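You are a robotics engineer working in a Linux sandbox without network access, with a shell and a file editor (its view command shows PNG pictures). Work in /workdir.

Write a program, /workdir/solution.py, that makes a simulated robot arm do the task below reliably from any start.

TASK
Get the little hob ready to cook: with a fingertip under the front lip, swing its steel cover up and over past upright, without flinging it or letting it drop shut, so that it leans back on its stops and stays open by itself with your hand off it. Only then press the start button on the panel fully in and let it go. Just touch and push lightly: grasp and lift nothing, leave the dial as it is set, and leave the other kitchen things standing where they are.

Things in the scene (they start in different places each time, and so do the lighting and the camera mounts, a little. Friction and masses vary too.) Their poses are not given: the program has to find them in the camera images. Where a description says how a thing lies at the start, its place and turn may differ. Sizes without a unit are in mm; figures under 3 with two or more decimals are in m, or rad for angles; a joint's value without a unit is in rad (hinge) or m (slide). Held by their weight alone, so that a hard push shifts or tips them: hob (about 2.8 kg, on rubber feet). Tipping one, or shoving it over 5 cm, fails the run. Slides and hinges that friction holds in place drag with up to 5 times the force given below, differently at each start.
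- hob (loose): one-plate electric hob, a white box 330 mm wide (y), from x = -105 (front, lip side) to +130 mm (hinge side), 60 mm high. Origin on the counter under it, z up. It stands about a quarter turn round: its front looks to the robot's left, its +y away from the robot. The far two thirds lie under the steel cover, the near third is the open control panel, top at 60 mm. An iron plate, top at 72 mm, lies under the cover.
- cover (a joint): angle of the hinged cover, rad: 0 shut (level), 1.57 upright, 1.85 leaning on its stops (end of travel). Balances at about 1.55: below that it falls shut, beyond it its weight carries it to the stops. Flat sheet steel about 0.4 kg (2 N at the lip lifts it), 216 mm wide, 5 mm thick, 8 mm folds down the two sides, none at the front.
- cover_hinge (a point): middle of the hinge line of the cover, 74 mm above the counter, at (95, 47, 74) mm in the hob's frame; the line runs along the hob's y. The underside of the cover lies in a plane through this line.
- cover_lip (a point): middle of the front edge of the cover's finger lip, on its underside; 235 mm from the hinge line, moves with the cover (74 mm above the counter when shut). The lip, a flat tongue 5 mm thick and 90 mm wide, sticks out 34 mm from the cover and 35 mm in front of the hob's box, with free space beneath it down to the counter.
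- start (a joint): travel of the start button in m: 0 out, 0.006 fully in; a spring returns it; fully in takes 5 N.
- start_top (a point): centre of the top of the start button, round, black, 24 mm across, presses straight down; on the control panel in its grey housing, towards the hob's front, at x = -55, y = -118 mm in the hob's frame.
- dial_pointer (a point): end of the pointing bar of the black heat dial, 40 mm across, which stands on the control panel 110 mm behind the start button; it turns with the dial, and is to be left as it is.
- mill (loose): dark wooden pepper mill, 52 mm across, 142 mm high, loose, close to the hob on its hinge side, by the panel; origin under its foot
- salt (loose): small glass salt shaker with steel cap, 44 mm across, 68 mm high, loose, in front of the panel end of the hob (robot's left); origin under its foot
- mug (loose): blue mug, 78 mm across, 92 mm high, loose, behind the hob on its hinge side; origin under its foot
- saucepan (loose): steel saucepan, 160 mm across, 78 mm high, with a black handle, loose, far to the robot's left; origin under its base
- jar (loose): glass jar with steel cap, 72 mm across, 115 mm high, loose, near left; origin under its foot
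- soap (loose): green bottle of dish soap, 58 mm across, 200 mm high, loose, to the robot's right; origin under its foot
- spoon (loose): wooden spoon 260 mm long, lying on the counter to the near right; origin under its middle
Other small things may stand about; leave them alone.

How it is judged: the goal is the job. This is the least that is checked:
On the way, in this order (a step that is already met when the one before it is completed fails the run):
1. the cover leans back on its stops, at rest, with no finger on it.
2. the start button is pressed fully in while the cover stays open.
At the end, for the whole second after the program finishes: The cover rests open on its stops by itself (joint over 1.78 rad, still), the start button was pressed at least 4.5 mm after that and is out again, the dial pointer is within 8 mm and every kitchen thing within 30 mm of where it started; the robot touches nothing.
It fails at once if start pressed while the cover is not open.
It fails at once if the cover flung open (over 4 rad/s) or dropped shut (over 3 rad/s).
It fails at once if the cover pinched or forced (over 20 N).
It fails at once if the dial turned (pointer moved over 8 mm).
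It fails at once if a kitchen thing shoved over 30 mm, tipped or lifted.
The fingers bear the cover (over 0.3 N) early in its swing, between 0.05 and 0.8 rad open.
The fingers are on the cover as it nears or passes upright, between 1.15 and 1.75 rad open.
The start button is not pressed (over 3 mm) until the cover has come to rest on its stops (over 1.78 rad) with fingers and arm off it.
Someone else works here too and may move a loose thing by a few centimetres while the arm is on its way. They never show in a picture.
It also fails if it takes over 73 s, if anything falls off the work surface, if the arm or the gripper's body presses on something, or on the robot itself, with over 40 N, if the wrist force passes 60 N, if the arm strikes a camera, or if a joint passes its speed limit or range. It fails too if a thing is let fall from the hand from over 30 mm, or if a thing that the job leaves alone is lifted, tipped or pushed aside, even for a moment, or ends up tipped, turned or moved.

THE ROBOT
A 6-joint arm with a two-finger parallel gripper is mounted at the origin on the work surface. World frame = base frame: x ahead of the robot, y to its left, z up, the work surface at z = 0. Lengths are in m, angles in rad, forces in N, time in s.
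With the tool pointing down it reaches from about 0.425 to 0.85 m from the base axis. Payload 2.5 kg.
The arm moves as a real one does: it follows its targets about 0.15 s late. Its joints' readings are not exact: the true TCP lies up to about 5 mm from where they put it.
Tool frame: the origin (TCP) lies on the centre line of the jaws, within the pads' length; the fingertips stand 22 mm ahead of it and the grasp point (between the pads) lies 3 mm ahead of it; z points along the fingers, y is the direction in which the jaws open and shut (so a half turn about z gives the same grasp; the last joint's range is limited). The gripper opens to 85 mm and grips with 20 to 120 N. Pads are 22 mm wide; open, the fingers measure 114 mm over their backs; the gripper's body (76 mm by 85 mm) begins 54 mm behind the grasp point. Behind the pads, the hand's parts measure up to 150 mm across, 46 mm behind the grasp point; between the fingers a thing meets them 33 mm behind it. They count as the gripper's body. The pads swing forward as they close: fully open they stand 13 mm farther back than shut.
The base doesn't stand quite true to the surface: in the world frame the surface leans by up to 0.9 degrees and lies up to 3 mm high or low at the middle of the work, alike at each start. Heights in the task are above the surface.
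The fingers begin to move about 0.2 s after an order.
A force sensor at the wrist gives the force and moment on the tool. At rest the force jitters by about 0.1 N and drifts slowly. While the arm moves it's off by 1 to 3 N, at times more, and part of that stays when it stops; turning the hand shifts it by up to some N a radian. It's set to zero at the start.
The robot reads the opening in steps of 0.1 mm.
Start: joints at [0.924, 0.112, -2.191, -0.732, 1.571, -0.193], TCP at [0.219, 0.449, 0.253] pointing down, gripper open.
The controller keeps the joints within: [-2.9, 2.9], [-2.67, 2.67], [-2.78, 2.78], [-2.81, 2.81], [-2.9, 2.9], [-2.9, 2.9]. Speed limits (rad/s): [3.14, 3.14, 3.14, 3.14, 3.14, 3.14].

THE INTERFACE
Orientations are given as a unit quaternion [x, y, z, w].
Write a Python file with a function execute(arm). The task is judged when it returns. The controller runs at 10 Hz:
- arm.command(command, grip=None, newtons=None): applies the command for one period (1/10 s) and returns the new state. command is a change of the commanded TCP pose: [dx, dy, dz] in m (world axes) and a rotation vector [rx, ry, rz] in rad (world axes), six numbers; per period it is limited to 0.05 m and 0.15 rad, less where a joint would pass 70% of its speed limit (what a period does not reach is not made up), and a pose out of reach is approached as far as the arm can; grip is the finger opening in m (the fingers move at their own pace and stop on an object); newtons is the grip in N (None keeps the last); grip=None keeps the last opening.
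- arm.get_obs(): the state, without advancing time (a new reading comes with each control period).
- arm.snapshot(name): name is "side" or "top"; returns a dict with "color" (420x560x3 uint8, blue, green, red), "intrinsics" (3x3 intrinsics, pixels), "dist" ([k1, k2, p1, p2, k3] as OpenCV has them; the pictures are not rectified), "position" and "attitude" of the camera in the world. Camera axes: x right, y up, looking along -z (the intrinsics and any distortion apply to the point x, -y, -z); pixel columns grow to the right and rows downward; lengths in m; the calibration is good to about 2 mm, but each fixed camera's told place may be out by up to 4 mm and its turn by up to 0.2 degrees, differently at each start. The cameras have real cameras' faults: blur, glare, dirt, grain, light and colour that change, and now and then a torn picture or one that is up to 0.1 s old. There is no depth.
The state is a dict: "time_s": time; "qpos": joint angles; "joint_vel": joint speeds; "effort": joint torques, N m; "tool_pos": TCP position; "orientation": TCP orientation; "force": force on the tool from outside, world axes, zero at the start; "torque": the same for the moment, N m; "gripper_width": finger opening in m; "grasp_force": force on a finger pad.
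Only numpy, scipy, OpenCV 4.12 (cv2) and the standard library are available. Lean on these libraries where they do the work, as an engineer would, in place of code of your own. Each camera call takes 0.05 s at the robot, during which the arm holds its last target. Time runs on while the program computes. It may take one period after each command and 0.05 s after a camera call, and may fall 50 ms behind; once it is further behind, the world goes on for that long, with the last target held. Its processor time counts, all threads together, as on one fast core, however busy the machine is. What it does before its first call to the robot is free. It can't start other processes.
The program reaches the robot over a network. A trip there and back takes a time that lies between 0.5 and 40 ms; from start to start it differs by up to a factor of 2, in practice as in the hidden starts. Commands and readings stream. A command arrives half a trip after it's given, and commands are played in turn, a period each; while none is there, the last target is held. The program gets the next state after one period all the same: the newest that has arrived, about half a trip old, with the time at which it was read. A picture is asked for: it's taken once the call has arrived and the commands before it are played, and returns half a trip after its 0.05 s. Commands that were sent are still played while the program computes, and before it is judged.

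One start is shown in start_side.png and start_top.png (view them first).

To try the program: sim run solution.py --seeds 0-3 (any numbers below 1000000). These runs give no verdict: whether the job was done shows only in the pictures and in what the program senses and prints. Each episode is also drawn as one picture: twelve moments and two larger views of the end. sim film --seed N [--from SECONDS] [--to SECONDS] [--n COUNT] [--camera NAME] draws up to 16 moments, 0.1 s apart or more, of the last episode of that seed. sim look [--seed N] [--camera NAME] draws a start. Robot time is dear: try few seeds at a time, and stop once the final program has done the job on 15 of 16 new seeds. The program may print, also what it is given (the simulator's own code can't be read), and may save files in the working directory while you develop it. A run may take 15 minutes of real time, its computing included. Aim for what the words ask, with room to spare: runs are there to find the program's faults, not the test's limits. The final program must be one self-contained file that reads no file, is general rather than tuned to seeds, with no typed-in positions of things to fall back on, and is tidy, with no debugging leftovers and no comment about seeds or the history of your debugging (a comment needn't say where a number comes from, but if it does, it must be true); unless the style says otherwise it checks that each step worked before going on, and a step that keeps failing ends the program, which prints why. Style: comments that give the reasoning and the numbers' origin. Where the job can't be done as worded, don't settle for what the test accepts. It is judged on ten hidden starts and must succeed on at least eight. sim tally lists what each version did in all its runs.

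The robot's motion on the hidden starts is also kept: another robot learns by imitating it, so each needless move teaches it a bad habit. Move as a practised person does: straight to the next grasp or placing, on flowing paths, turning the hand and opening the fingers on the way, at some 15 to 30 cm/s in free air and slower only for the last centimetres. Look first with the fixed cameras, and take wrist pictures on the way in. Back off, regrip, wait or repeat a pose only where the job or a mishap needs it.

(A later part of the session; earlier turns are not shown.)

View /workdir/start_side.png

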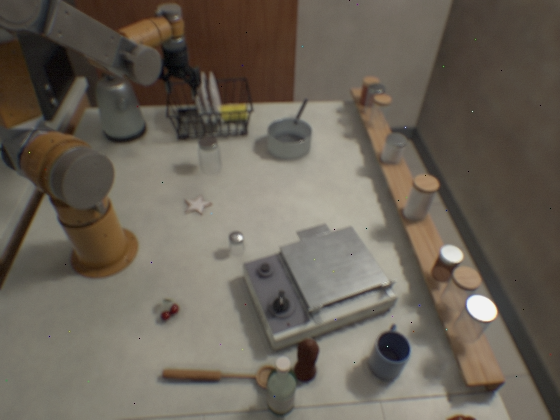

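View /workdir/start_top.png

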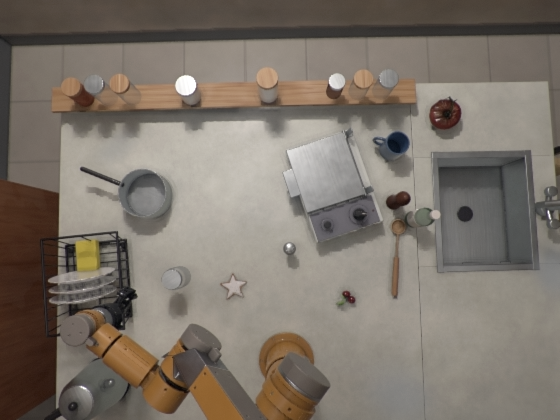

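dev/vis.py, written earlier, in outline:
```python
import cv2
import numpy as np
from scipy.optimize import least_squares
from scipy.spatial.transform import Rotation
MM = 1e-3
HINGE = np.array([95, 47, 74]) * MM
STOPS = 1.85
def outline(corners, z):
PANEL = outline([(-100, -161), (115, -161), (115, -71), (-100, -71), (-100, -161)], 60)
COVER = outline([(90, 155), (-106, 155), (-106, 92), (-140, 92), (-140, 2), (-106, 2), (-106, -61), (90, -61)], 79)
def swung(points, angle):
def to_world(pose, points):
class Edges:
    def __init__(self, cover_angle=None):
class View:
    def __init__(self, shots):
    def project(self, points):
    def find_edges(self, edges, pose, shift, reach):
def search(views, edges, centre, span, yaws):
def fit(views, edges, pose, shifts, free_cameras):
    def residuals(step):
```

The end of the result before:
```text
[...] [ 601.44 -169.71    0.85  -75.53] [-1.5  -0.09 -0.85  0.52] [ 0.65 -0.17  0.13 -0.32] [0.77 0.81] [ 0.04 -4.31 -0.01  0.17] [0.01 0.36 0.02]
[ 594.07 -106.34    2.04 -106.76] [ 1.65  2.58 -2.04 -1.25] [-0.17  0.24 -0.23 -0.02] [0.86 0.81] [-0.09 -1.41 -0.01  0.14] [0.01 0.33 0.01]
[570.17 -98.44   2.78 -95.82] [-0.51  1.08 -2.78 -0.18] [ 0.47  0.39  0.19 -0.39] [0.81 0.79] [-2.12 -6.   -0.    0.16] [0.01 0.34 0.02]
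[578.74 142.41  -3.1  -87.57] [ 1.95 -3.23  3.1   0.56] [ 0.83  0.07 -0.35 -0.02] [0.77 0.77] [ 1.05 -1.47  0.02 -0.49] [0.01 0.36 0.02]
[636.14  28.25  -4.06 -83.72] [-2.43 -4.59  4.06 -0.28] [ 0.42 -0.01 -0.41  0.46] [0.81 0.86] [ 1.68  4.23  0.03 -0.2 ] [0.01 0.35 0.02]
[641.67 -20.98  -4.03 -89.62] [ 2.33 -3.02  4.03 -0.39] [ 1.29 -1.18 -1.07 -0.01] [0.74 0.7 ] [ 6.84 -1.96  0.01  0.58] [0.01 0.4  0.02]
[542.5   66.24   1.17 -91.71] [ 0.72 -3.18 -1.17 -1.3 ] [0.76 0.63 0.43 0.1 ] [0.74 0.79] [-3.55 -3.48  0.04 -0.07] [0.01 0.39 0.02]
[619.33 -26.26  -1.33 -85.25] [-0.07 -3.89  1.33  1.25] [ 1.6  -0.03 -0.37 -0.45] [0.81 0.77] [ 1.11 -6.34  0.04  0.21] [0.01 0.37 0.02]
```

```bash
cd /workdir; cat > dev/mot.py <<'E'

from scipy.interpolate import BPoly
from scipy.spatial.transform import Slerp
PERIOD=0.1
class Hand:
    def __init__(self, arm):
        self.arm = arm
        self.state = arm.get_obs()
        self.pos = np.array(self.state["tool_pos"])
        self.rot = Rotation.from_quat(self.state["orientation"])
        self.speed = 0.0
    def step(self, pos, rot, grip=None):
        self.state = self.arm.command(np.r_[pos - self.pos, (rot * self.rot.inv()).as_rotvec()], grip=grip)
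        self.speed = np.linalg.norm(pos - self.pos) / PERIOD
        self.pos, self.rot = pos, rot
    def follow(self, path, speed, rot=None, end_speed=0.0, grip=None, guard=12):
        ds = np.linalg.norm(np.diff(path, axis=0), axis=1)
        s = np.r_[0, np.cumsum(ds)]
        v = np.minimum(speed, np.sqrt(np.minimum(self.speed ** 2 + 2 * .5 * s, end_speed ** 2 + 2 * .5 * (s[-1] - s))))
        t = np.r_[0, np.cumsum(2 * ds / (v[1:] + v[:-1]))]
        turn = Slerp([0, 1], Rotation.concatenate([self.rot, self.rot if rot is None else rot]))
        n = int(np.ceil(t[-1] / PERIOD))
        f0 = self.state["force"]
        for at in np.interp(np.arange(1, n + 1) / n * t[-1], t, s):
            u = at / s[-1]
            self.step(np.array([np.interp(at, s, c) for c in path.T]), turn(u * u * (3 - 2 * u)), grip)
            if np.linalg.norm(self.state["force"] - f0) > guard: raise RuntimeError('force')
def bezier(*p):
    return BPoly(np.array(p)[:, None], [0, 1])(np.linspace(0, 1, 100))
def attitude(pose, pitch):
    c, s = np.cos(pitch), np.sin(pitch)
    y, z = np.array([s, 0, c]), np.array([c, 0, -s])
    return Rotation.from_euler("z", pose[3]) * Rotation.from_matrix(np.c_[np.cross(y, z), y, z])
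def run(arm):
    cv2.setNumThreads(1)
    E=Edges(0)
    V=[View([arm.snapshot(n)]) for n in('top','side')]
    p=search(V,E,(.6,0,0),.3,np.radians(np.arange(-135,-44,3)))
    pose,sh=fit(V,E,p,np.zeros((2,2)),True);print(pose,sh)
    arm.log['pose']=pose;arm.log['sh']=sh
    h=Hand(arm)
    rot=attitude(pose,np.radians(45));off=rot.apply([0,-.0425,.009])
    tcp=lambda q:to_world(pose,np.array(q))-off
    arc=lambda a:HINGE+.217*np.stack([-np.cos(a),0*a,np.sin(a)],-1)
    entry=arc(np.array(-.13));d=np.array([-np.cos(.85),0,np.sin(.85)])
    h.follow(bezier(h.pos,tcp(entry+.2*d),tcp(entry+.07*d)),.28,rot,.08)
    V=[View([arm.snapshot(n)]) for n in('top','side')]
    print('sup',[support(v,E,pose,s).mean() for v,s in zip(V,sh)])
    p=search(V,E,pose[:3],.06,pose[3]+np.radians(np.arange(-9,10,3)));p2,_=fit(V,E,p,sh,False);print('moved',p2-pose)
    if np.linalg.norm(p2[:2]-pose[:2])>.005:
        pose=p2;rot=attitude(pose,np.radians(45));off=rot.apply([0,-.0425,.009])
        h.follow(bezier(h.pos,tcp(entry+.07*d)),.15,rot)
    h.follow(bezier(h.pos,tcp(entry)),.1)
    for i in range(5):h.step(h.pos,h.rot)
    arm.snapshot('top');arm.snapshot('side')
    a=np.linspace(-.13,1.68,200)
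    h.follow(tcp(arc(a)),np.interp(a,[-.13,0,.3,1.2,1.5],[.07,.07,.2,.2,.08]))
    rot=attitude(pose,np.pi/2)
    b=to_world(pose,np.array([-.055,-.118,.078+.022]))
    h.follow(bezier(h.pos,to_world(pose,np.array([-.04,-.05,.3])),b+[0,0,.1],b+[0,0,.015]),.25,rot,grip=0)
    for i in range(4):h.step(h.pos,h.rot)
    arm.snapshot('top');arm.snapshot('side')
    f0=h.state['force']
    for i in range(70):
        h.step(h.pos-[0,0,.0005],h.rot)
        if h.state['force'][2]-f0[2]>9:break
    for i in range(4):h.step(h.pos,h.rot)
    arm.snapshot('top');arm.snapshot('side')
    h.follow(bezier(h.pos,h.pos+[0,0,.05]),.15)
    for i in range(4):h.step(h.pos,h.rot)
E
cat > dev/rec.py <<'E'

import pickle,time
class Rec:
    def __init__(s,arm):
        s.arm=arm;o=arm.get_obs();s.log={'st':[o],'cmd':[np.zeros(6)],'shots':[]}
    def get_obs(s):return s.arm.get_obs()
    def command(s,c,grip=None,newtons=None):
        o=s.arm.command(c,grip=grip,newtons=newtons);s.log['st'].append(o);s.log['cmd'].append(np.array(c));return o
    def snapshot(s,n):
        x=s.arm.snapshot(n);s.log['shots'].append((n,len(s.log['st'])-1,x));return x
def execute(arm):
    r=Rec(arm)
    try: run(r)
    finally:
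        f='/workdir/dev/r_%d.pkl'%time.time_ns();pickle.dump(r.log,open(f,'wb'));print(f)
E
cat dev/vis.py dev/mot.py dev/rec.py > dev/try.py; sim run dev/try.py --seeds 1
cat > dev/show.py <<'E'
import pickle,glob,sys,numpy as np
np.set_printoptions(precision=1,suppress=True,linewidth=200)
L=pickle.load(open(sorted(glob.glob('dev/r_*.pkl'))[int(sys.argv[1])],'rb'))
c=np.cumsum(L['cmd'],0)[:,:3]+L['st'][0]['tool_pos']
for i,(o,p) in enumerate(zip(L['st'],c)):
    print(i,'%.2f'%o['time_s'],p*1e3,(o['tool_pos']-p)*1e3,o['force'],np.degrees(o['qpos']).round(),'%.0f'%(o['gripper_width']*1e3),[n for n,k,_ in L['shots'] if k==i] or '')
E
python3 dev/show.py -1
```

```text
seed 1: stopped at 13.02 s: the program stopped with an error, or used up its computing time (13.02 s, 0.19 s of it while the program computed)
  peaks (forces smoothed over 0.04 s; joint_speed as a share of its limit): {'wrist_N': 22.09, 'joint_speed': 0.23}
  printed:
    Traceback (most recent call last):
      File "/workdir/dev/try.py", line 191, in execute
        try: run(r)
             ~~~^^^
      File "/workdir/dev/try.py", line 177, in run
        h.follow(bezier(h.pos,h.pos+[0,0,.05]),.15)
        ~~~~~~~~^^^^^^^^^^^^^^^^^^^^^^^^^^^^^^^^^^^
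      File "/workdir/dev/try.py", line 135, in follow
        if np.linalg.norm(self.state["force"] - f0) > guard: raise RuntimeError('force')
                                                             ^^^^^^^^^^^^^^^^^^^^^^^^^^^
    RuntimeError: force
    [ 0.57491918 -0.03146095 -0.00343024 -1.28779522] [[0.01215254 0.73184009]
     [0.61820185 1.84074331]]
    sup [np.float64(0.7906976744186046), np.float64(0.9069767441860465)]
    moved [ 3.39399464e-05 -3.27891166e-06 -5.21157785e-06  6.90367963e-04]
    /workdir/dev/r_1799219965321659302.pkl
seed 1 drawn, picture: /workdir/pics/film_13_1.png
1 run
0 0.00 [218.4 448.4 249.8] [0. 0. 0.] [0. 0. 0.] [  53.    7. -126.  -42.   90.  -11.] 85 ['top', 'side']
1 0.40 [222.  445.7 249.6] [-3.6  2.7  0.3] [-0.2  0.2  0.1] [  53.    7. -126.  -42.   90.  -11.] 85 
2 0.50 [226.4 442.5 249.3] [-5.3  4.8  1.3] [-0.   0.6  0.3] [  53.    7. -126.  -42.   90.  -11.] 85 
3 0.60 [236.2 435.3 248.7] [-10.6   9.5   3.1] [-0.6  0.6  0.2] [  52.    6. -126.  -42.   90.  -12.] 85 
4 0.70 [249.8 425.2 247.7] [-16.1  13.5   4. ] [-0.4  0.6 -0.6] [  51.    6. -126.  -42.   90.  -13.] 85 
5 0.80 [267.3 412.2 246.3] [-21.3  17.6   4.9] [-0.6  0.   0.2] [  49.    6. -126.  -42.   89.  -14.] 85 
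6 0.90 [288.3 396.4 244.4] [-26.3  21.6   5.7] [-0.5  0.6 -0.1] [  47.    6. -127.  -42.   89.  -15.] 85 
7 1.00 [310.2 379.7 242.1] [-28.5  23.9   7.5] [-0.2 -0.1  1.3] [  45.    6. -127.  -43.   87.  -16.] 85 
8 1.10 [332.  363.  239.6] [-29.1  24.5   8. ] [-1.   0.1  0.2] [  43.    7. -127.  -43.   85.  -16.] 85 
9 1.20 [353.7 346.1 236.7] [-29.8  24.2   7.4] [-0.3 -0.  -0.6] [  41.    7. -127.  -44.   82.  -16.] 85 
10 1.30 [375.2 329.  233.5] [-29.5  24.5   8.1] [-0.5 -0.1  1.4] [  39.    9. -126.  -44.   80.  -15.] 85 
11 1.40 [396.5 311.8 229.8] [-29.4  24.8   8.6] [ 0.4  0.4 -0. ] [  37.   10. -126.  -45.   76.  -13.] 85 
12 1.50 [417.6 294.5 225.6] [-29.1  25.    9.2] [-0.3 -0.1 -0.1] [  36.   12. -125.  -46.   73.  -11.] 85 
13 1.60 [438.4 276.9 220.9] [-28.8  25.4   9.9] [-1.1  1.5 -0.8] [  34.   14. -124.  -47.   69.   -9.] 85 
14 1.70 [458.9 259.2 215.6] [-28.4  25.7  10.7] [-1.2 -0.2 -0.1] [  33.   16. -123.  -47.   66.   -7.] 85 
15 1.80 [478.9 241.2 209.5] [-27.8  26.1  11.6] [-1.1  1.   1.5] [  31.   19. -122.  -48.   62.   -4.] 85 
16 1.90 [498.5 223.  202.4] [-27.1  26.5  12.8] [-0.1  0.8  1.2] [  29.   21. -120.  -49.   59.   -2.] 85 
17 2.00 [517.3 204.5 194.2] [-26.2  26.9  14.2] [-0.4  0.6 -0.2] [  28.   24. -119.  -50.   56.   -0.] 85 
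18 2.10 [535.1 185.7 184.6] [-24.8  27.4  16. ] [-0.4  0.7  0.5] [  26.   27. -118.  -51.   53.    2.] 85 
19 2.20 [551.5 166.7 173.2] [-22.9  27.9  18.4] [ 0.3  1.2 -0.5] [  24.   30. -116.  -53.   50.    3.] 85 
20 2.30 [564.4 149.4 160.8] [-18.9  26.4  20. ] [0.9 0.8 0.5] [  22.   34. -115.  -55.   48.    3.] 85 
21 2.40 [572.9 135.5 149. ] [-13.4  22.2  19.5] [ 0.1 -0.4  1.2] [  21.   37. -114.  -58.   47.    3.] 85 
22 2.50 [577.8 125.3 138.9] [-8.2 17.1 17.3] [0.4 0.6 0.2] [  19.   40. -113.  -62.   46.    3.] 85 
23 2.60 [580.2 118.6 131.4] [-4.3 11.9 13.9] [-0.4  0.5  0.1] [  18.   43. -113.  -65.   45.    2.] 85 ['top', 'side']
24 2.81 [581.8 113.  124.7] [-1.3  6.4  9.1] [-0.8  0.8  0.7] [  17.   45. -113.  -68.   45.    0.] 85 
25 2.91 [583.5 107.4 118.1] [-0.5  8.9 13.6] [-0.6  0.3  0.8] [  16.   46. -113.  -70.   45.   -0.] 85 
26 3.01 [585.1 101.7 111.4] [-1.1  9.2 13.2] [-1.   0.6  0.2] [  16.   47. -113.  -71.   45.   -1.] 85 
27 3.11 [586.7  96.1 104.7] [-1.2  9.1 13. ] [-0.4  0.1 -0. ] [  15.   49. -113.  -73.   45.   -2.] 85 
28 3.21 [588.4  90.5  98. ] [-1.2  9.1 13.1] [ 0.1  0.3 -0.7] [  15.   50. -113.  -75.   45.   -3.] 85 
29 3.31 [590.   84.8  91.3] [-1.1  9.  13.2] [-0.7  0.9 -0. ] [  14.   52. -112.  -77.   45.   -3.] 85 
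30 3.41 [591.6  79.3  84.8] [-1.   8.9 13.1] [-0.1  0.2  0.5] [  14.   53. -112.  -79.   45.   -4.] 85 
31 3.51 [592.7  75.5  80.3] [-0.6  7.1 10.9] [-1.1  0.5  0.2] [  13.   55. -112.  -81.   45.   -5.] 85 
32 3.61 [593.1  74.3  78.8] [-0.1  3.9  6.9] [-0.5  0.3 -0.5] [  13.   56. -112.  -82.   45.   -6.] 85 
33 3.71 [593.1  74.3  78.8] [0.5 1.7 4.2] [-0.4  0.4 -0.4] [  12.   57. -111.  -82.   45.   -6.] 85 
34 3.81 [593.1  74.3  78.8] [0.9 1.3 3.9] [-0.8  0.5 -0. ] [  12.   57. -111.  -83.   45.   -6.] 85 
35 3.91 [593.1  74.3  78.8] [1.  1.3 4.1] [-0.7  0.6  0.5] [  12.   57. -111.  -83.   45.   -6.] 85 
36 4.01 [593.1  74.3  78.8] [1.  1.3 4. ] [-0.7  0.9  0.1] [  12.   57. -111.  -83.   45.   -6.] 85 
37 4.11 [593.1  74.3  78.8] [1.  1.2 3.8] [-0.2  0.7  0.1] [  12.   57. -111.  -83.   45.   -6.] 85 ['top', 'side']
38 4.32 [593.   74.6  81.3] [1.  0.8 1.2] [-0.6  0.5  0.2] [  12.   57. -111.  -83.   45.   -6.] 85 
39 4.42 [592.8  75.2  87.6] [ 1.1  0.2 -4.2] [-0.3  0.3 -0.1] [  12.   57. -111.  -83.   45.   -6.] 85 
40 4.52 [592.7  75.7  94.4] [ 1.1 -0.3 -6.3] [-0.2  0.6  0.1] [  12.   56. -112.  -82.   45.   -6.] 85 
41 4.62 [592.6  76.  101.3] [ 1.3 -0.2 -5.9] [-0.3  0.4  0.4] [  12.   55. -112.  -81.   45.   -6.] 85 
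42 4.72 [592.6  76.  108.2] [ 1.2  0.4 -5.8] [-0.2 -0.2 -0.1] [  12.   53. -112.  -80.   45.   -6.] 85 
43 4.82 [592.6  75.9 116. ] [ 0.5  1.1 -7.6] [ 0.1  1.1 -2.5] [  12.   52. -113.  -79.   45.   -6.] 85 
44 4.92 [592.8  75.3 125.5] [ 0.3  1.7 -9.5] [-0.3  0.7 -2.7] [  12.   51. -113.  -78.   45.   -6.] 85 
45 5.02 [593.2  74.  137.1] [ -0.    2.9 -12.2] [-0.8  0.1 -2. ] [  12.   49. -113.  -77.   45.   -6.] 85 
46 5.12 [593.8  71.7 151. ] [ -0.4   4.7 -15.2] [-0.7  0.5 -2.3] [  12.   48. -114.  -76.   45.   -6.] 85 
47 5.22 [595.   67.7 167.7] [ -1.    6.8 -18.8] [-0.4  1.  -2.7] [  12.   46. -114.  -74.   45.   -6.] 85 
48 5.32 [596.8  61.7 186.2] [ -1.7   9.5 -21.7] [-0.9  0.7 -2. ] [  12.   43. -114.  -73.   45.   -7.] 85 
49 5.42 [599.   54.  204.1] [ -2.4  12.  -21.8] [-1.   1.  -2.9] [  11.   41. -115.  -71.   45.   -7.] 85 
50 5.52 [601.7  44.8 221.2] [ -3.1  14.4 -20.8] [-1.1  1.6 -1. ] [  11.   38. -115.  -69.   45.   -8.] 85 
51 5.62 [604.8  34.2 237.4] [ -4.   16.7 -19.7] [ 1.1  3.5 -1.4] [  10.   36. -115.  -68.   45.  -10.] 85 
52 5.72 [608.2  22.2 252.5] [ -4.6  19.1 -18.2] [-0.2  4.2 -0.9] [   9.   34. -114.  -67.   46.  -11.] 85 
53 5.82 [612.1   8.9 266.5] [ -5.2  20.8 -16.6] [-1.8  3.9 -0.4] [   8.   32. -114.  -66.   46.  -13.] 85 
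54 5.92 [616.3  -5.5 279.1] [ -5.5  21.6 -14.9] [-1.8  3.2 -0.3] [   6.   31. -113.  -65.   46.  -15.] 85 
55 6.02 [620.8 -20.9 290.3] [ -5.9  23.1 -13.1] [-1.4  3.8  0.3] [   5.   30. -113.  -65.   46.  -16.] 85 
56 6.12 [625.5 -37.3 300.1] [ -6.4  24.4 -11.1] [-0.8  3.5  0.8] [   3.   29. -112.  -65.   46.  -18.] 85 
57 6.22 [630.5 -54.4 308.2] [-7.  25.5 -9.6] [-1.2  3.4  1.5] [   2.   29. -111.  -65.   47.  -21.] 85 
58 6.32 [635.3 -71.  314.3] [-6.9 25.2 -6.7] [-1.1  2.2  0.2] [   0.   29. -111.  -66.   47.  -23.] 85 
59 6.42 [639.5 -85.2 318.3] [-6.4 22.7 -2.7] [ 0.3  1.6 -0. ] [  -1.   29. -110.  -66.   48.  -25.] 85 
60 6.52 [643.  -97.3 320.9] [-5.5 19.6  0.2] [-0.1  1.2  0.6] [  -3.   30. -109.  -67.   48.  -27.] 85 
61 6.62 [ 646.  -107.5  322.4] [-4.5 16.5  1.9] [-1.1  1.3  0.7] [  -4.   30. -108.  -68.   49.  -28.] 85 
62 6.72 [ 648.4 -116.   323.3] [-3.5 14.   2.3] [-1.3  0.   1. ] [  -5.   31. -107.  -69.   49.  -29.] 85 
63 6.82 [ 650.6 -123.6  323.8] [-2.9 12.3  2.5] [-0.8  1.  -0.2] [  -6.   31. -107.  -69.   49.  -31.] 85 
64 6.92 [ 652.8 -131.1  324. ] [-2.5 11.8  2.8] [-1.5  1.1  0.3] [  -7.   32. -106.  -70.   50.  -31.] 85 
65 7.02 [ 655.  -138.6  323.9] [-2.4 11.7  3.3] [-0.8  0.6  0.6] [  -8.   32. -105.  -70.   50.  -32.] 85 
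66 7.12 [ 657.2 -146.2  323.5] [-2.3 11.7  3.7] [-1.3  1.4  0.9] [  -8.   33. -105.  -71.   50.  -33.] 85 
67 7.22 [ 659.1 -152.7  322.9] [-2.  10.6  4. ] [-0.5  0.9  0.2] [  -9.   34. -104.  -72.   50.  -34.] 85 
68 7.32 [ 659.8 -155.   322.7] [-0.8  6.1  3.6] [-0.6 -0.4  0.5] [  -9.   34. -104.  -72.   51.  -35.] 85 
69 7.42 [ 656.2 -151.4  322. ] [ 3.5 -1.4  3.7] [-0.4 -0.3  0.1] [ -10.   34. -104.  -72.   51.  -35.] 85 
70 7.52 [ 649.9 -145.   320.7] [ 8.3 -6.8  4.5] [-0.3  0.   0.9] [ -10.   34. -104.  -73.   51.  -35.] 85 
71 7.62 [ 640.1 -135.3  318.5] [ 12.5 -11.5   4.6] [-0.5  0.  -0.4] [  -9.   34. -105.  -73.   51.  -34.] 73 
72 7.72 [ 626.9 -122.6  315.1] [ 17.4 -15.3   7.1] [0.1 0.1 0.6] [  -9.   32. -107.  -73.   51.  -34.] 59 
73 7.82 [ 610.4 -107.4  310. ] [ 22.5 -18.9  10.2] [-0.9  0.4  1.8] [  -8.   30. -110.  -72.   51.  -32.] 44 
74 7.92 [592.9 -92.2 303.4] [ 25.2 -20.   12.3] [-1.2 -0.1  0.8] [  -7.   28. -113.  -71.   53.  -31.] 28 
75 8.02 [575.3 -77.7 295.6] [ 26.3 -19.5  15. ] [-1.   1.3  1.3] [  -7.   25. -116.  -69.   55.  -29.] 12 
76 8.12 [557.7 -64.2 286.2] [ 26.6 -18.4  17.7] [-0.4  0.9  0.7] [  -6.   21. -119.  -67.   58.  -28.] 0 
77 8.22 [540.2 -51.9 275.1] [ 26.6 -17.   20.4] [-0.3  1.2 -0.6] [  -6.   18. -122.  -64.   61.  -26.] 0 
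78 8.32 [523.  -41.  262.1] [ 26.3 -14.5  23.2] [-1.4  0.6  0.5] [  -6.   16. -124.  -63.   65.  -26.] 0 
79 8.42 [506.6 -31.7 247.1] [ 25.6 -12.4  26.2] [-0.3  0.4  1.6] [  -7.   14. -127.  -61.   69.  -25.] 0 
80 8.52 [491.2 -24.2 230.2] [ 24.4 -10.1  29.2] [-1.3  0.5  0.6] [  -8.   12. -130.  -61.   73.  -25.] 0 
81 8.62 [477.4 -18.5 211.2] [22.1 -7.6 31.3] [-0.5  1.  -0.5] [  -8.   11. -133.  -61.   77.  -26.] 0 
82 8.72 [465.6 -14.7 190.6] [19.6 -5.2 34.4] [-1.2 -0.1 -0.2] [  -9.   11. -135.  -62.   80.  -26.] 0 
83 8.82 [456.3 -12.6 168.5] [17.1 -2.9 37.4] [-0.7 -0.7  0.4] [ -11.   12. -138.  -65.   84.  -27.] 0 
84 8.92 [450.5 -11.8 148.5] [12.9 -1.1 36.1] [-2.   0.3 -0.5] [ -12.   15. -140.  -68.   86.  -28.] 0 
85 9.02 [447.6 -11.6 132.4] [ 8.7  0.  31.4] [-1.  -0.7 -1. ] [ -13.   18. -142.  -72.   88.  -29.] 0 
86 9.12 [446.5 -11.6 120.9] [ 5.6  0.5 25.3] [-0.8 -0.2 -0.2] [ -13.   22. -143.  -76.   89.  -29.] 0 
87 9.22 [446.3 -11.6 114. ] [ 3.8  0.7 18.6] [-0.2 -0.1 -0.1] [ -14.   25. -144.  -80.   90.  -30.] 0 
88 9.32 [446.2 -11.6 111.5] [ 3.   0.8 12.1] [-0.4  0.1 -0.7] [ -14.   27. -144.  -82.   90.  -30.] 0 
89 9.42 [446.2 -11.6 111.5] [2.6 1.  7.4] [-0.5  0.2 -0.4] [ -14.   28. -144.  -83.   90.  -30.] 0 
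90 9.52 [446.2 -11.6 111.5] [2.1 1.1 5.6] [-0.4  0.   0.1] [ -14.   29. -144.  -84.   90.  -30.] 0 
91 9.62 [446.2 -11.6 111.5] [1.8 1.  5. ] [-0.4  0.2  0.3] [ -14.   29. -144.  -84.   90.  -30.] 0 
92 9.72 [446.2 -11.6 111.5] [1.5 1.  4.5] [-0.2 -0.1  0.2] [ -14.   29. -144.  -84.   90.  -30.] 0 ['top', 'side']
93 9.92 [446.2 -11.6 111. ] [1.1 1.  4.4] [-0.6 -0.2  0. ] [ -14.   29. -144.  -84.   90.  -30.] 0 
94 10.02 [446.2 -11.6 110.5] [1.  1.  4.4] [-0.5  0.2 -0.1] [ -14.   29. -144.  -84.   90.  -30.] 0 
95 10.12 [446.2 -11.6 110. ] [0.9 1.  4.3] [-0.4 -0.2 -0.1] [ -14.   29. -144.  -84.   90.  -30.] 0 
96 10.22 [446.2 -11.6 109.5] [0.8 1.  4.2] [-0.1 -0.1 -0.1] [ -14.   29. -144.  -84.   90.  -30.] 0 
97 10.32 [446.2 -11.6 109. ] [0.8 1.  4.2] [-0.2 -0.2  0.1] [ -14.   30. -144.  -84.   90.  -30.] 0 
98 10.42 [446.2 -11.6 108.5] [0.8 1.  4.2] [-0.3  0.2 -0. ] [ -14.   30. -144.  -84.   90.  -30.] 0 
99 10.52 [446.2 -11.6 108. ] [0.8 1.  4.2] [-0.3 -0.2  0.3] [ -14.   30. -144.  -84.   90.  -30.] 0 
100 10.62 [446.2 -11.6 107.5] [0.8 1.  4.2] [-0.1  0.2  0. ] [ -14.   30. -144.  -85.   90.  -30.] 0 
101 10.72 [446.2 -11.6 107. ] [0.8 1.  4.2] [-0.6 -0.1  0.1] [ -14.   30. -144.  -85.   90.  -30.] 0 
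102 10.82 [446.2 -11.6 106.5] [0.8 1.  4.2] [-0.4  0.1  0. ] [ -14.   30. -144.  -85.   90.  -30.] 0 
103 10.92 [446.2 -11.6 106. ] [0.8 1.  4.2] [-0.2  0.  -0. ] [ -14.   30. -144.  -85.   90.  -30.] 0 
104 11.02 [446.2 -11.6 105.5] [0.8 1.  4.3] [-1.3  0.2  1.6] [ -14.   31. -144.  -85.   90.  -30.] -0 
105 11.12 [446.2 -11.6 105. ] [0.8 1.  4.3] [-1.3  0.1  1.8] [ -14.   31. -144.  -85.   90.  -30.] -0 
106 11.22 [446.2 -11.6 104.5] [0.8 1.  4.3] [-1.4  0.3  2.4] [ -14.   31. -144.  -85.   90.  -30.] -0 
107 11.32 [446.2 -11.6 104. ] [0.8 1.  4.3] [-1.5  0.3  2.5] [ -14.   31. -144.  -86.   90.  -30.] -0 
108 11.42 [446.2 -11.6 103.5] [0.8 1.  4.3] [-1.7  0.2  2.5] [ -14.   31. -144.  -86.   90.  -30.] -0 
109 11.52 [446.2 -11.6 103. ] [0.8 1.  4.3] [-1.7 -0.   3.1] [ -14.   31. -144.  -86.   90.  -30.] -0 
110 11.62 [446.2 -11.6 102.5] [0.8 1.  4.3] [-2.2  0.2  3. ] [ -14.   31. -144.  -86.   90.  -30.] -0 
111 11.72 [446.2 -11.6 102. ] [0.9 1.  4.3] [-2.1 -0.1  3.5] [ -14.   31. -144.  -86.   90.  -30.] -0 
112 11.82 [446.2 -11.6 101.5] [0.9 1.  4.3] [-2.3 -0.1  3.6] [ -14.   32. -144.  -86.   90.  -30.] -0 
113 11.92 [446.2 -11.6 101. ] [0.9 1.  4.3] [-2.7  0.1  4. ] [ -14.   32. -144.  -86.   90.  -30.] -0 
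114 12.02 [446.2 -11.6 100.5] [0.9 1.  4.3] [-2.3 -0.1  4.4] [ -14.   32. -144.  -87.   90.  -30.] -0 
115 12.12 [446.2 -11.6 100. ] [0.9 1.  4.3] [-2.6  0.   4.7] [ -14.   32. -144.  -87.   90.  -30.] -0 
116 12.22 [446.2 -11.6  99.5] [0.9 1.  4.3] [-2.8  0.2  5.7] [ -14.   32. -144.  -87.   90.  -30.] -0 
117 12.32 [446.2 -11.6  99. ] [0.9 1.  4.6] [-7.3  1.  12.2] [ -14.   32. -144.  -87.   90.  -30.] -0 
118 12.42 [446.2 -11.6  99. ] [1.  1.  4.5] [-10.5   1.3  17.6] [ -14.   32. -144.  -87.   90.  -30.] -0 
119 12.52 [446.2 -11.6  99. ] [1.  1.  4.4] [-11.6   1.9  19.1] [ -14.   32. -144.  -87.   90.  -30.] -0 
120 12.62 [446.2 -11.6  99. ] [1.  1.  4.4] [-11.5   1.8  19.3] [ -14.   32. -144.  -87.   90.  -30.] -0 
121 12.72 [446.2 -11.6  99. ] [1.  1.  4.4] [-11.8   1.9  19.2] [ -14.   32. -144.  -87.   90.  -30.] -0 ['top', 'side']
122 12.93 [446.2 -11.6 101.1] [1.  1.  2.4] [-11.6   1.7  19.2] [ -14.   32. -144.  -87.   90.  -30.] -0 
123 13.03 [446.2 -11.6 107.2] [ 0.8  1.  -3.3] [-1.4 -0.   4.4] [ -14.   32. -144.  -87.   90.  -30.] -0
```

View /workdir/pics/film_13_1.png

```bash
cd /workdir; cat > dev/ov.py <<'E'
import sys;sys.path.insert(0,'dev')
from vis import *
import pickle,glob
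L=pickle.load(open(sorted(glob.glob('dev/r_*.pkl'))[int(sys.argv[1])],'rb'))
rows={'top':[],'side':[]}
for n,k,s in L['shots'][4:]:
    v=View([s]);o=L['st'][k];im=cv2.undistort(s['color'],s['intrinsics'],s['dist']);R=Rotation.from_quat(o['orientation']);w=o['gripper_width']/2;tz=.022-.013*w/.0425
    sh=L['sh'][0 if n=='top' else 1]
    c=v.project(o['tool_pos']).astype(int);x0,y0=c-45;Z=6
    im=cv2.resize(im[y0:y0+90,x0:x0+90],None,fx=Z,fy=Z,interpolation=cv2.INTER_CUBIC)
    im=(255*(im/255.)**.6).astype(np.uint8)
    f=lambda P:((v.project(P)+sh-[x0,y0]+.5)*Z).astype(np.int32)
    for sg in(-1,1):
        cv2.polylines(im,[f(o['tool_pos']+R.apply([[-.011,sg*w,tz-.037],[-.011,sg*w,tz],[.011,sg*w,tz],[.011,sg*w,tz-.037]]))],True,(0,0,255))
    for l in Edges(0 if k<50 else 1.85).lines: cv2.polylines(im,[f(to_world(L['pose'],l))],False,(0,255,0))
    rows[n].append(im)
cv2.imwrite('dev/z.png',np.vstack([np.hstack(r) for r in rows.values()]))
E
python3 dev/ov.py -1; sim film --seed 1 --from 4.0 --to 7.8 --n 16
```

View /workdir/dev/z.png

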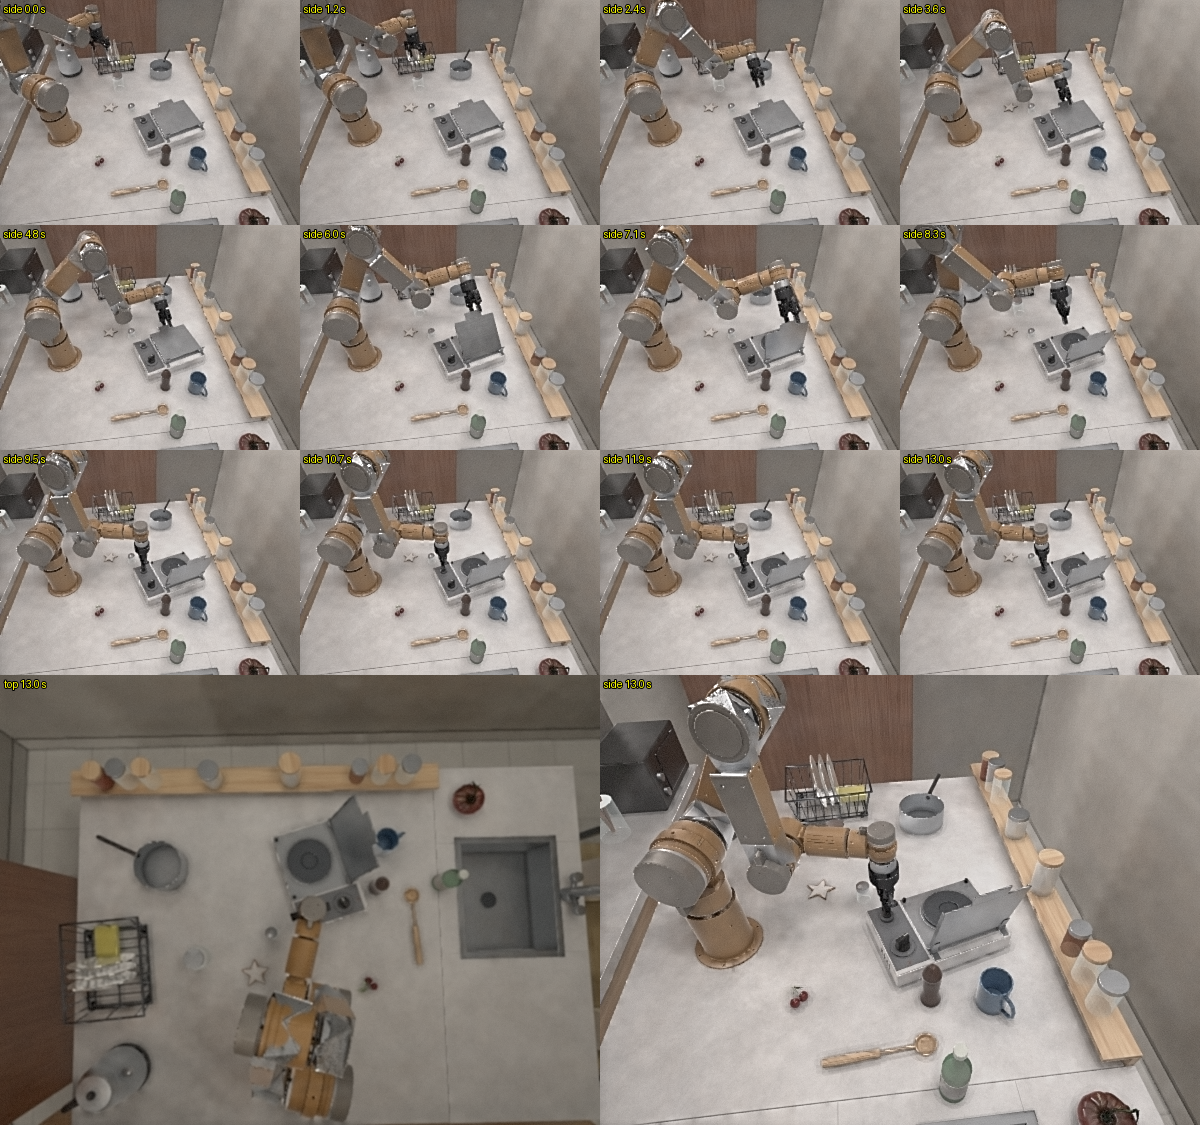

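```text
picture: /workdir/pics/part_0_1.png
```

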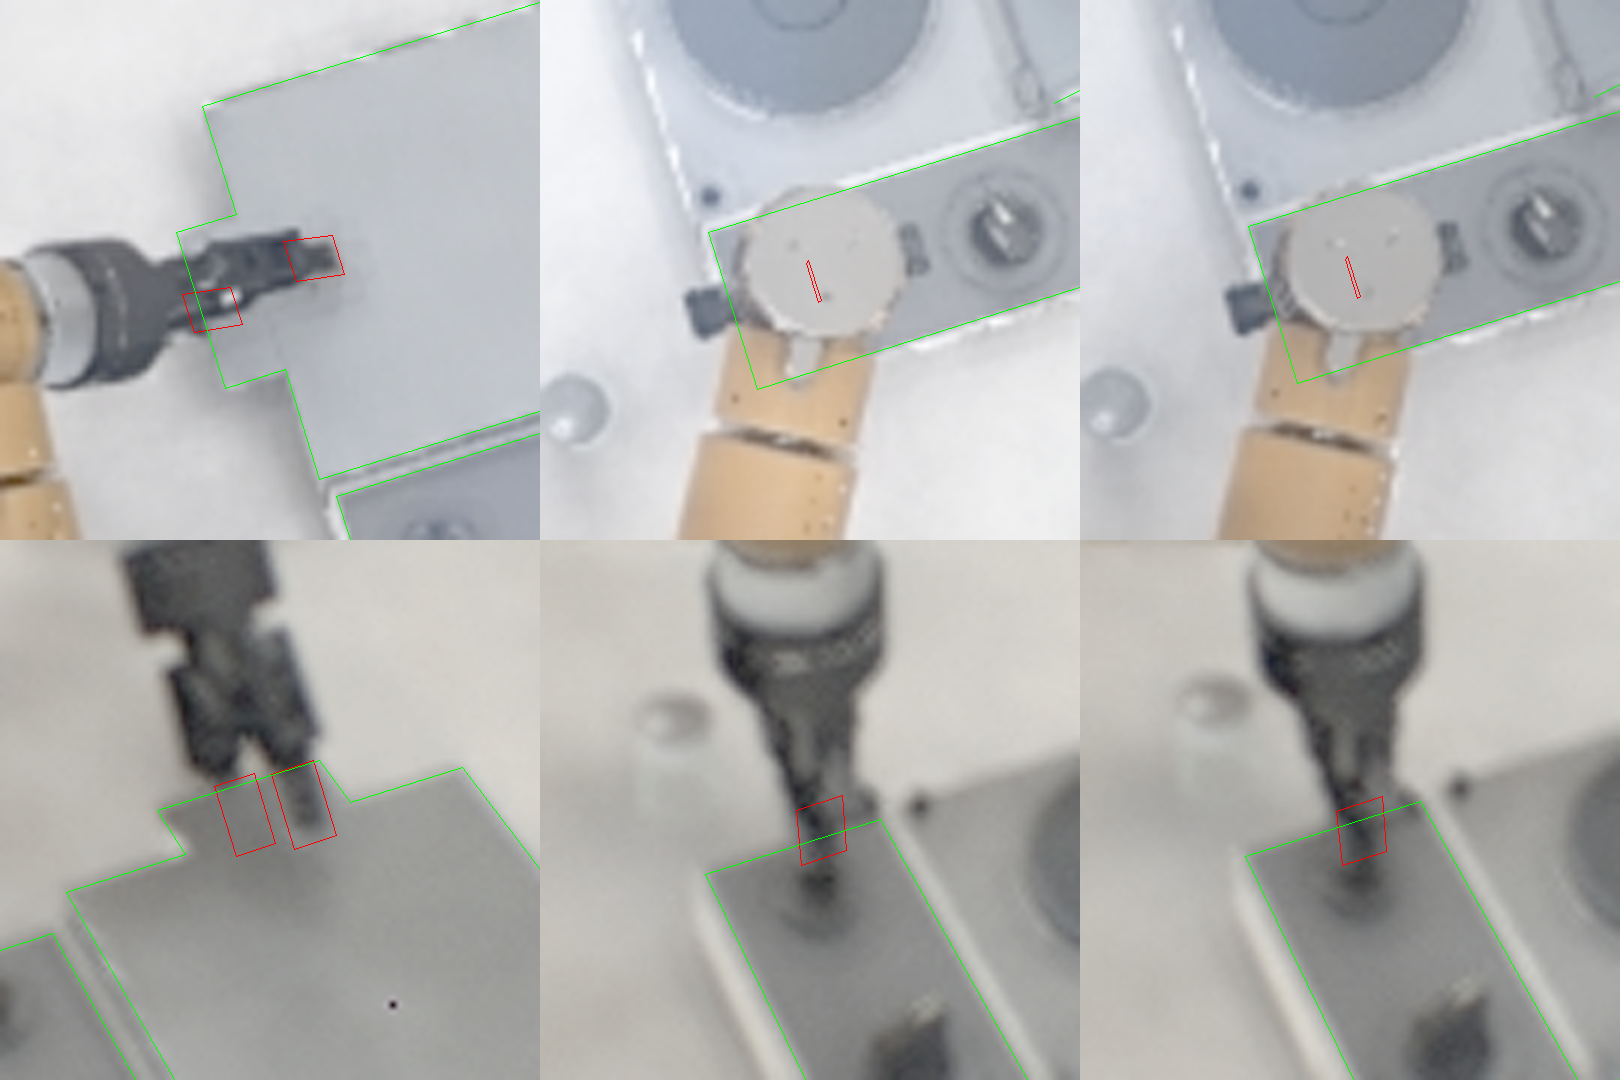

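```bash
cd /workdir; python3 - <<'E'
s=open('dev/mot.py').read()
s=s[:s.index('def run')]+'''
def run(arm):
    cv2.setNumThreads(1);np.set_printoptions(precision=1,suppress=True)
    print('z',arm.get_obs()['tool_pos']*1e3)
    for i in range(8):print('z',arm.command(np.zeros(6))['tool_pos']*1e3)
    E=Edges(0)
    V=[View([arm.snapshot(n)]) for n in('top','side')]
    p=search(V,E,(.6,0,0),.3,np.radians(np.arange(-135,-44,3)))
    pose,sh=fit(V,E,p,np.zeros((2,2)),True);print(pose*1e3,sh)
    pose[2]=0
    arm.log['pose']=pose;arm.log['sh']=sh
    h=Hand(arm);Rz=Rotation.from_euler('z',pose[3])
    W=lambda *q:to_world(pose,np.array(q)*1e-3)
    def probe(name,d,off,thr=1.2):
        for i in range(4):h.step(h.pos,h.rot)
        f0=h.state['force'];d=Rz.apply(d);p0=h.pos
        for i in range(70):
            h.step(h.pos+d*.0005,h.rot)
            if np.linalg.norm(h.state['force']-f0)>thr:break
        print(name,Rz.inv().apply(h.state['tool_pos']+off-pose[:3])*1e3,Rz.inv().apply(h.state['force']-f0),(h.state['tool_pos']-h.pos)*1e3)
        h.follow(bezier(h.pos,p0),.1,guard=50)
    rot=attitude(pose,np.radians(45));off=rot.apply([0,-.0425,.009])
    h.follow(bezier(h.pos,W(-220,47,180)-off,W(-160,47,90)-off),.28,rot)
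    h.follow(bezier(h.pos,W(-114,47,40)-off),.1)
    probe('under lip, overlap 26',[0,0,1],off,1.)
    h.follow(bezier(h.pos,W(-128,47,52)-off),.1)
    probe('under lip, overlap 12',[0,0,1],off,1.)
    h.follow(bezier(h.pos,W(-150,47,52)-off),.1)
    h.follow(bezier(h.pos,W(-152,47,78)-off),.1)
    probe('tip at lip front',[1,0,0],off)
    rot=attitude(pose,np.pi/2);off=rot.apply([0,0,.022])
    h.follow(bezier(h.pos,W(-190,47,100)-off),.15,rot,grip=0)
    h.follow(bezier(h.pos,W(-200,47,14)-off),.15)
    probe('counter',[0,0,-1],off)
    h.follow(bezier(h.pos,W(-200,47,130)-off,W(-150,47,130)-off,W(-60,47,93)-off),.2)
    probe('cover top',[0,0,-1],off)
    h.follow(bezier(h.pos,W(-60,0,140)-off,W(-10,-118,140)-off,W(-10,-118,75)-off),.2)
    probe('panel',[0,0,-1],off)
    h.follow(bezier(h.pos,h.pos+[0,0,.06]),.2)
'''
open('dev/cal.py','w').write(open('dev/vis.py').read()+s+open('dev/rec.py').read())
E
sim run dev/cal.py --seeds 1; sim run dev/cal.py --seeds 5
```

View /workdir/pics/part_0_1.png

```text
seed 1: ran (35.33 s, 0.22 s of it while the program computed)
  peaks (forces smoothed over 0.04 s; joint_speed as a share of its limit): {'wrist_N': 8.01, 'joint_speed': 0.47}
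  printed:
    z [218.4 448.4 249.8]
    z [218.4 448.4 249.8]
    z [218.4 448.4 249.8]
    z [218.4 448.4 249.9]
    z [218.4 448.4 249.9]
    z [218.4 448.4 249.9]
    z [218.4 448.4 249.9]
    z [218.4 448.4 249.9]
    z [218.4 448.4 249.9]
    [  574.9   -31.5    -3.3 -1287.8] [[0.  0.7]
     [0.6 1.8]]
    under lip, overlap 26 [-114.9   47.9   58.8] [ 0.1  0.4 -1.7] [0.6 1.1 2.3]
    under lip, overlap 12 [-128.9   47.8   72.8] [-0.1  0.8 -1.4] [0.6 1.1 2.3]
    tip at lip front [-135.6   48.1   81.4] [-1.3 -0.3  0.4] [0.6 1.9 3.4]
    counter [-200.8   48.1    5.3] [-0.5 -1.3  1.9] [0.8 1.  4.3]
    cover top [-60.7  48.2  85.5] [-0.9 -2.8  3.7] [0.9 1.  4.5]
    panel [ -10.7 -116.9   66.8] [-0.8 -1.1  2.3] [0.9 1.  4.3]
    /workdir/dev/r_1799220131590492582.pkl
seed 1 drawn, picture: /workdir/pics/film_14_1.png
1 run
seed 5: ran (31.46 s, 0.25 s of it while the program computed)
  peaks (forces smoothed over 0.04 s; joint_speed as a share of its limit): {'wrist_N': 9.67, 'joint_speed': 0.43}
  printed:
    z [218.4 448.4 249.8]
    z [218.4 448.4 249.8]
    z [218.4 448.4 249.8]
    z [218.4 448.4 249.8]
    z [218.4 448.4 249.9]
    z [218.4 448.4 249.9]
    z [218.4 448.4 249.9]
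    z [218.4 448.4 249.9]
    z [218.4 448.4 249.9]
    [  550.    -50.4    -0.4 -1737. ] [[-0.1  0.2]
     [ 0.  -0.4]]
    under lip, overlap 26 [-115.1   47.4   53.5] [-0.2  1.4 -2.4] [0.6 1.  2.5]
    under lip, overlap 12 [-129.2   47.4   66.4] [-0.7  1.3 -2.1] [0.6 1.1 2.4]
    tip at lip front [-142.8   47.6   81.4] [-1.9  0.4  0.1] [0.9 2.2 3.4]
    counter [-201.2   47.7    5.5] [ 0.7 -3.6  4.6] [0.9 1.  4.5]
    cover top [-61.1  47.7  85.9] [ 0.2 -1.7  1.9] [0.9 1.  4.4]
    panel [ -11.1 -117.3   66.4] [-0.  -2.8  5. ] [0.9 1.  4.4]
    /workdir/dev/r_1799220187882196461.pkl
seed 5 drawn, picture: /workdir/pics/film_15_5.png
1 run
```

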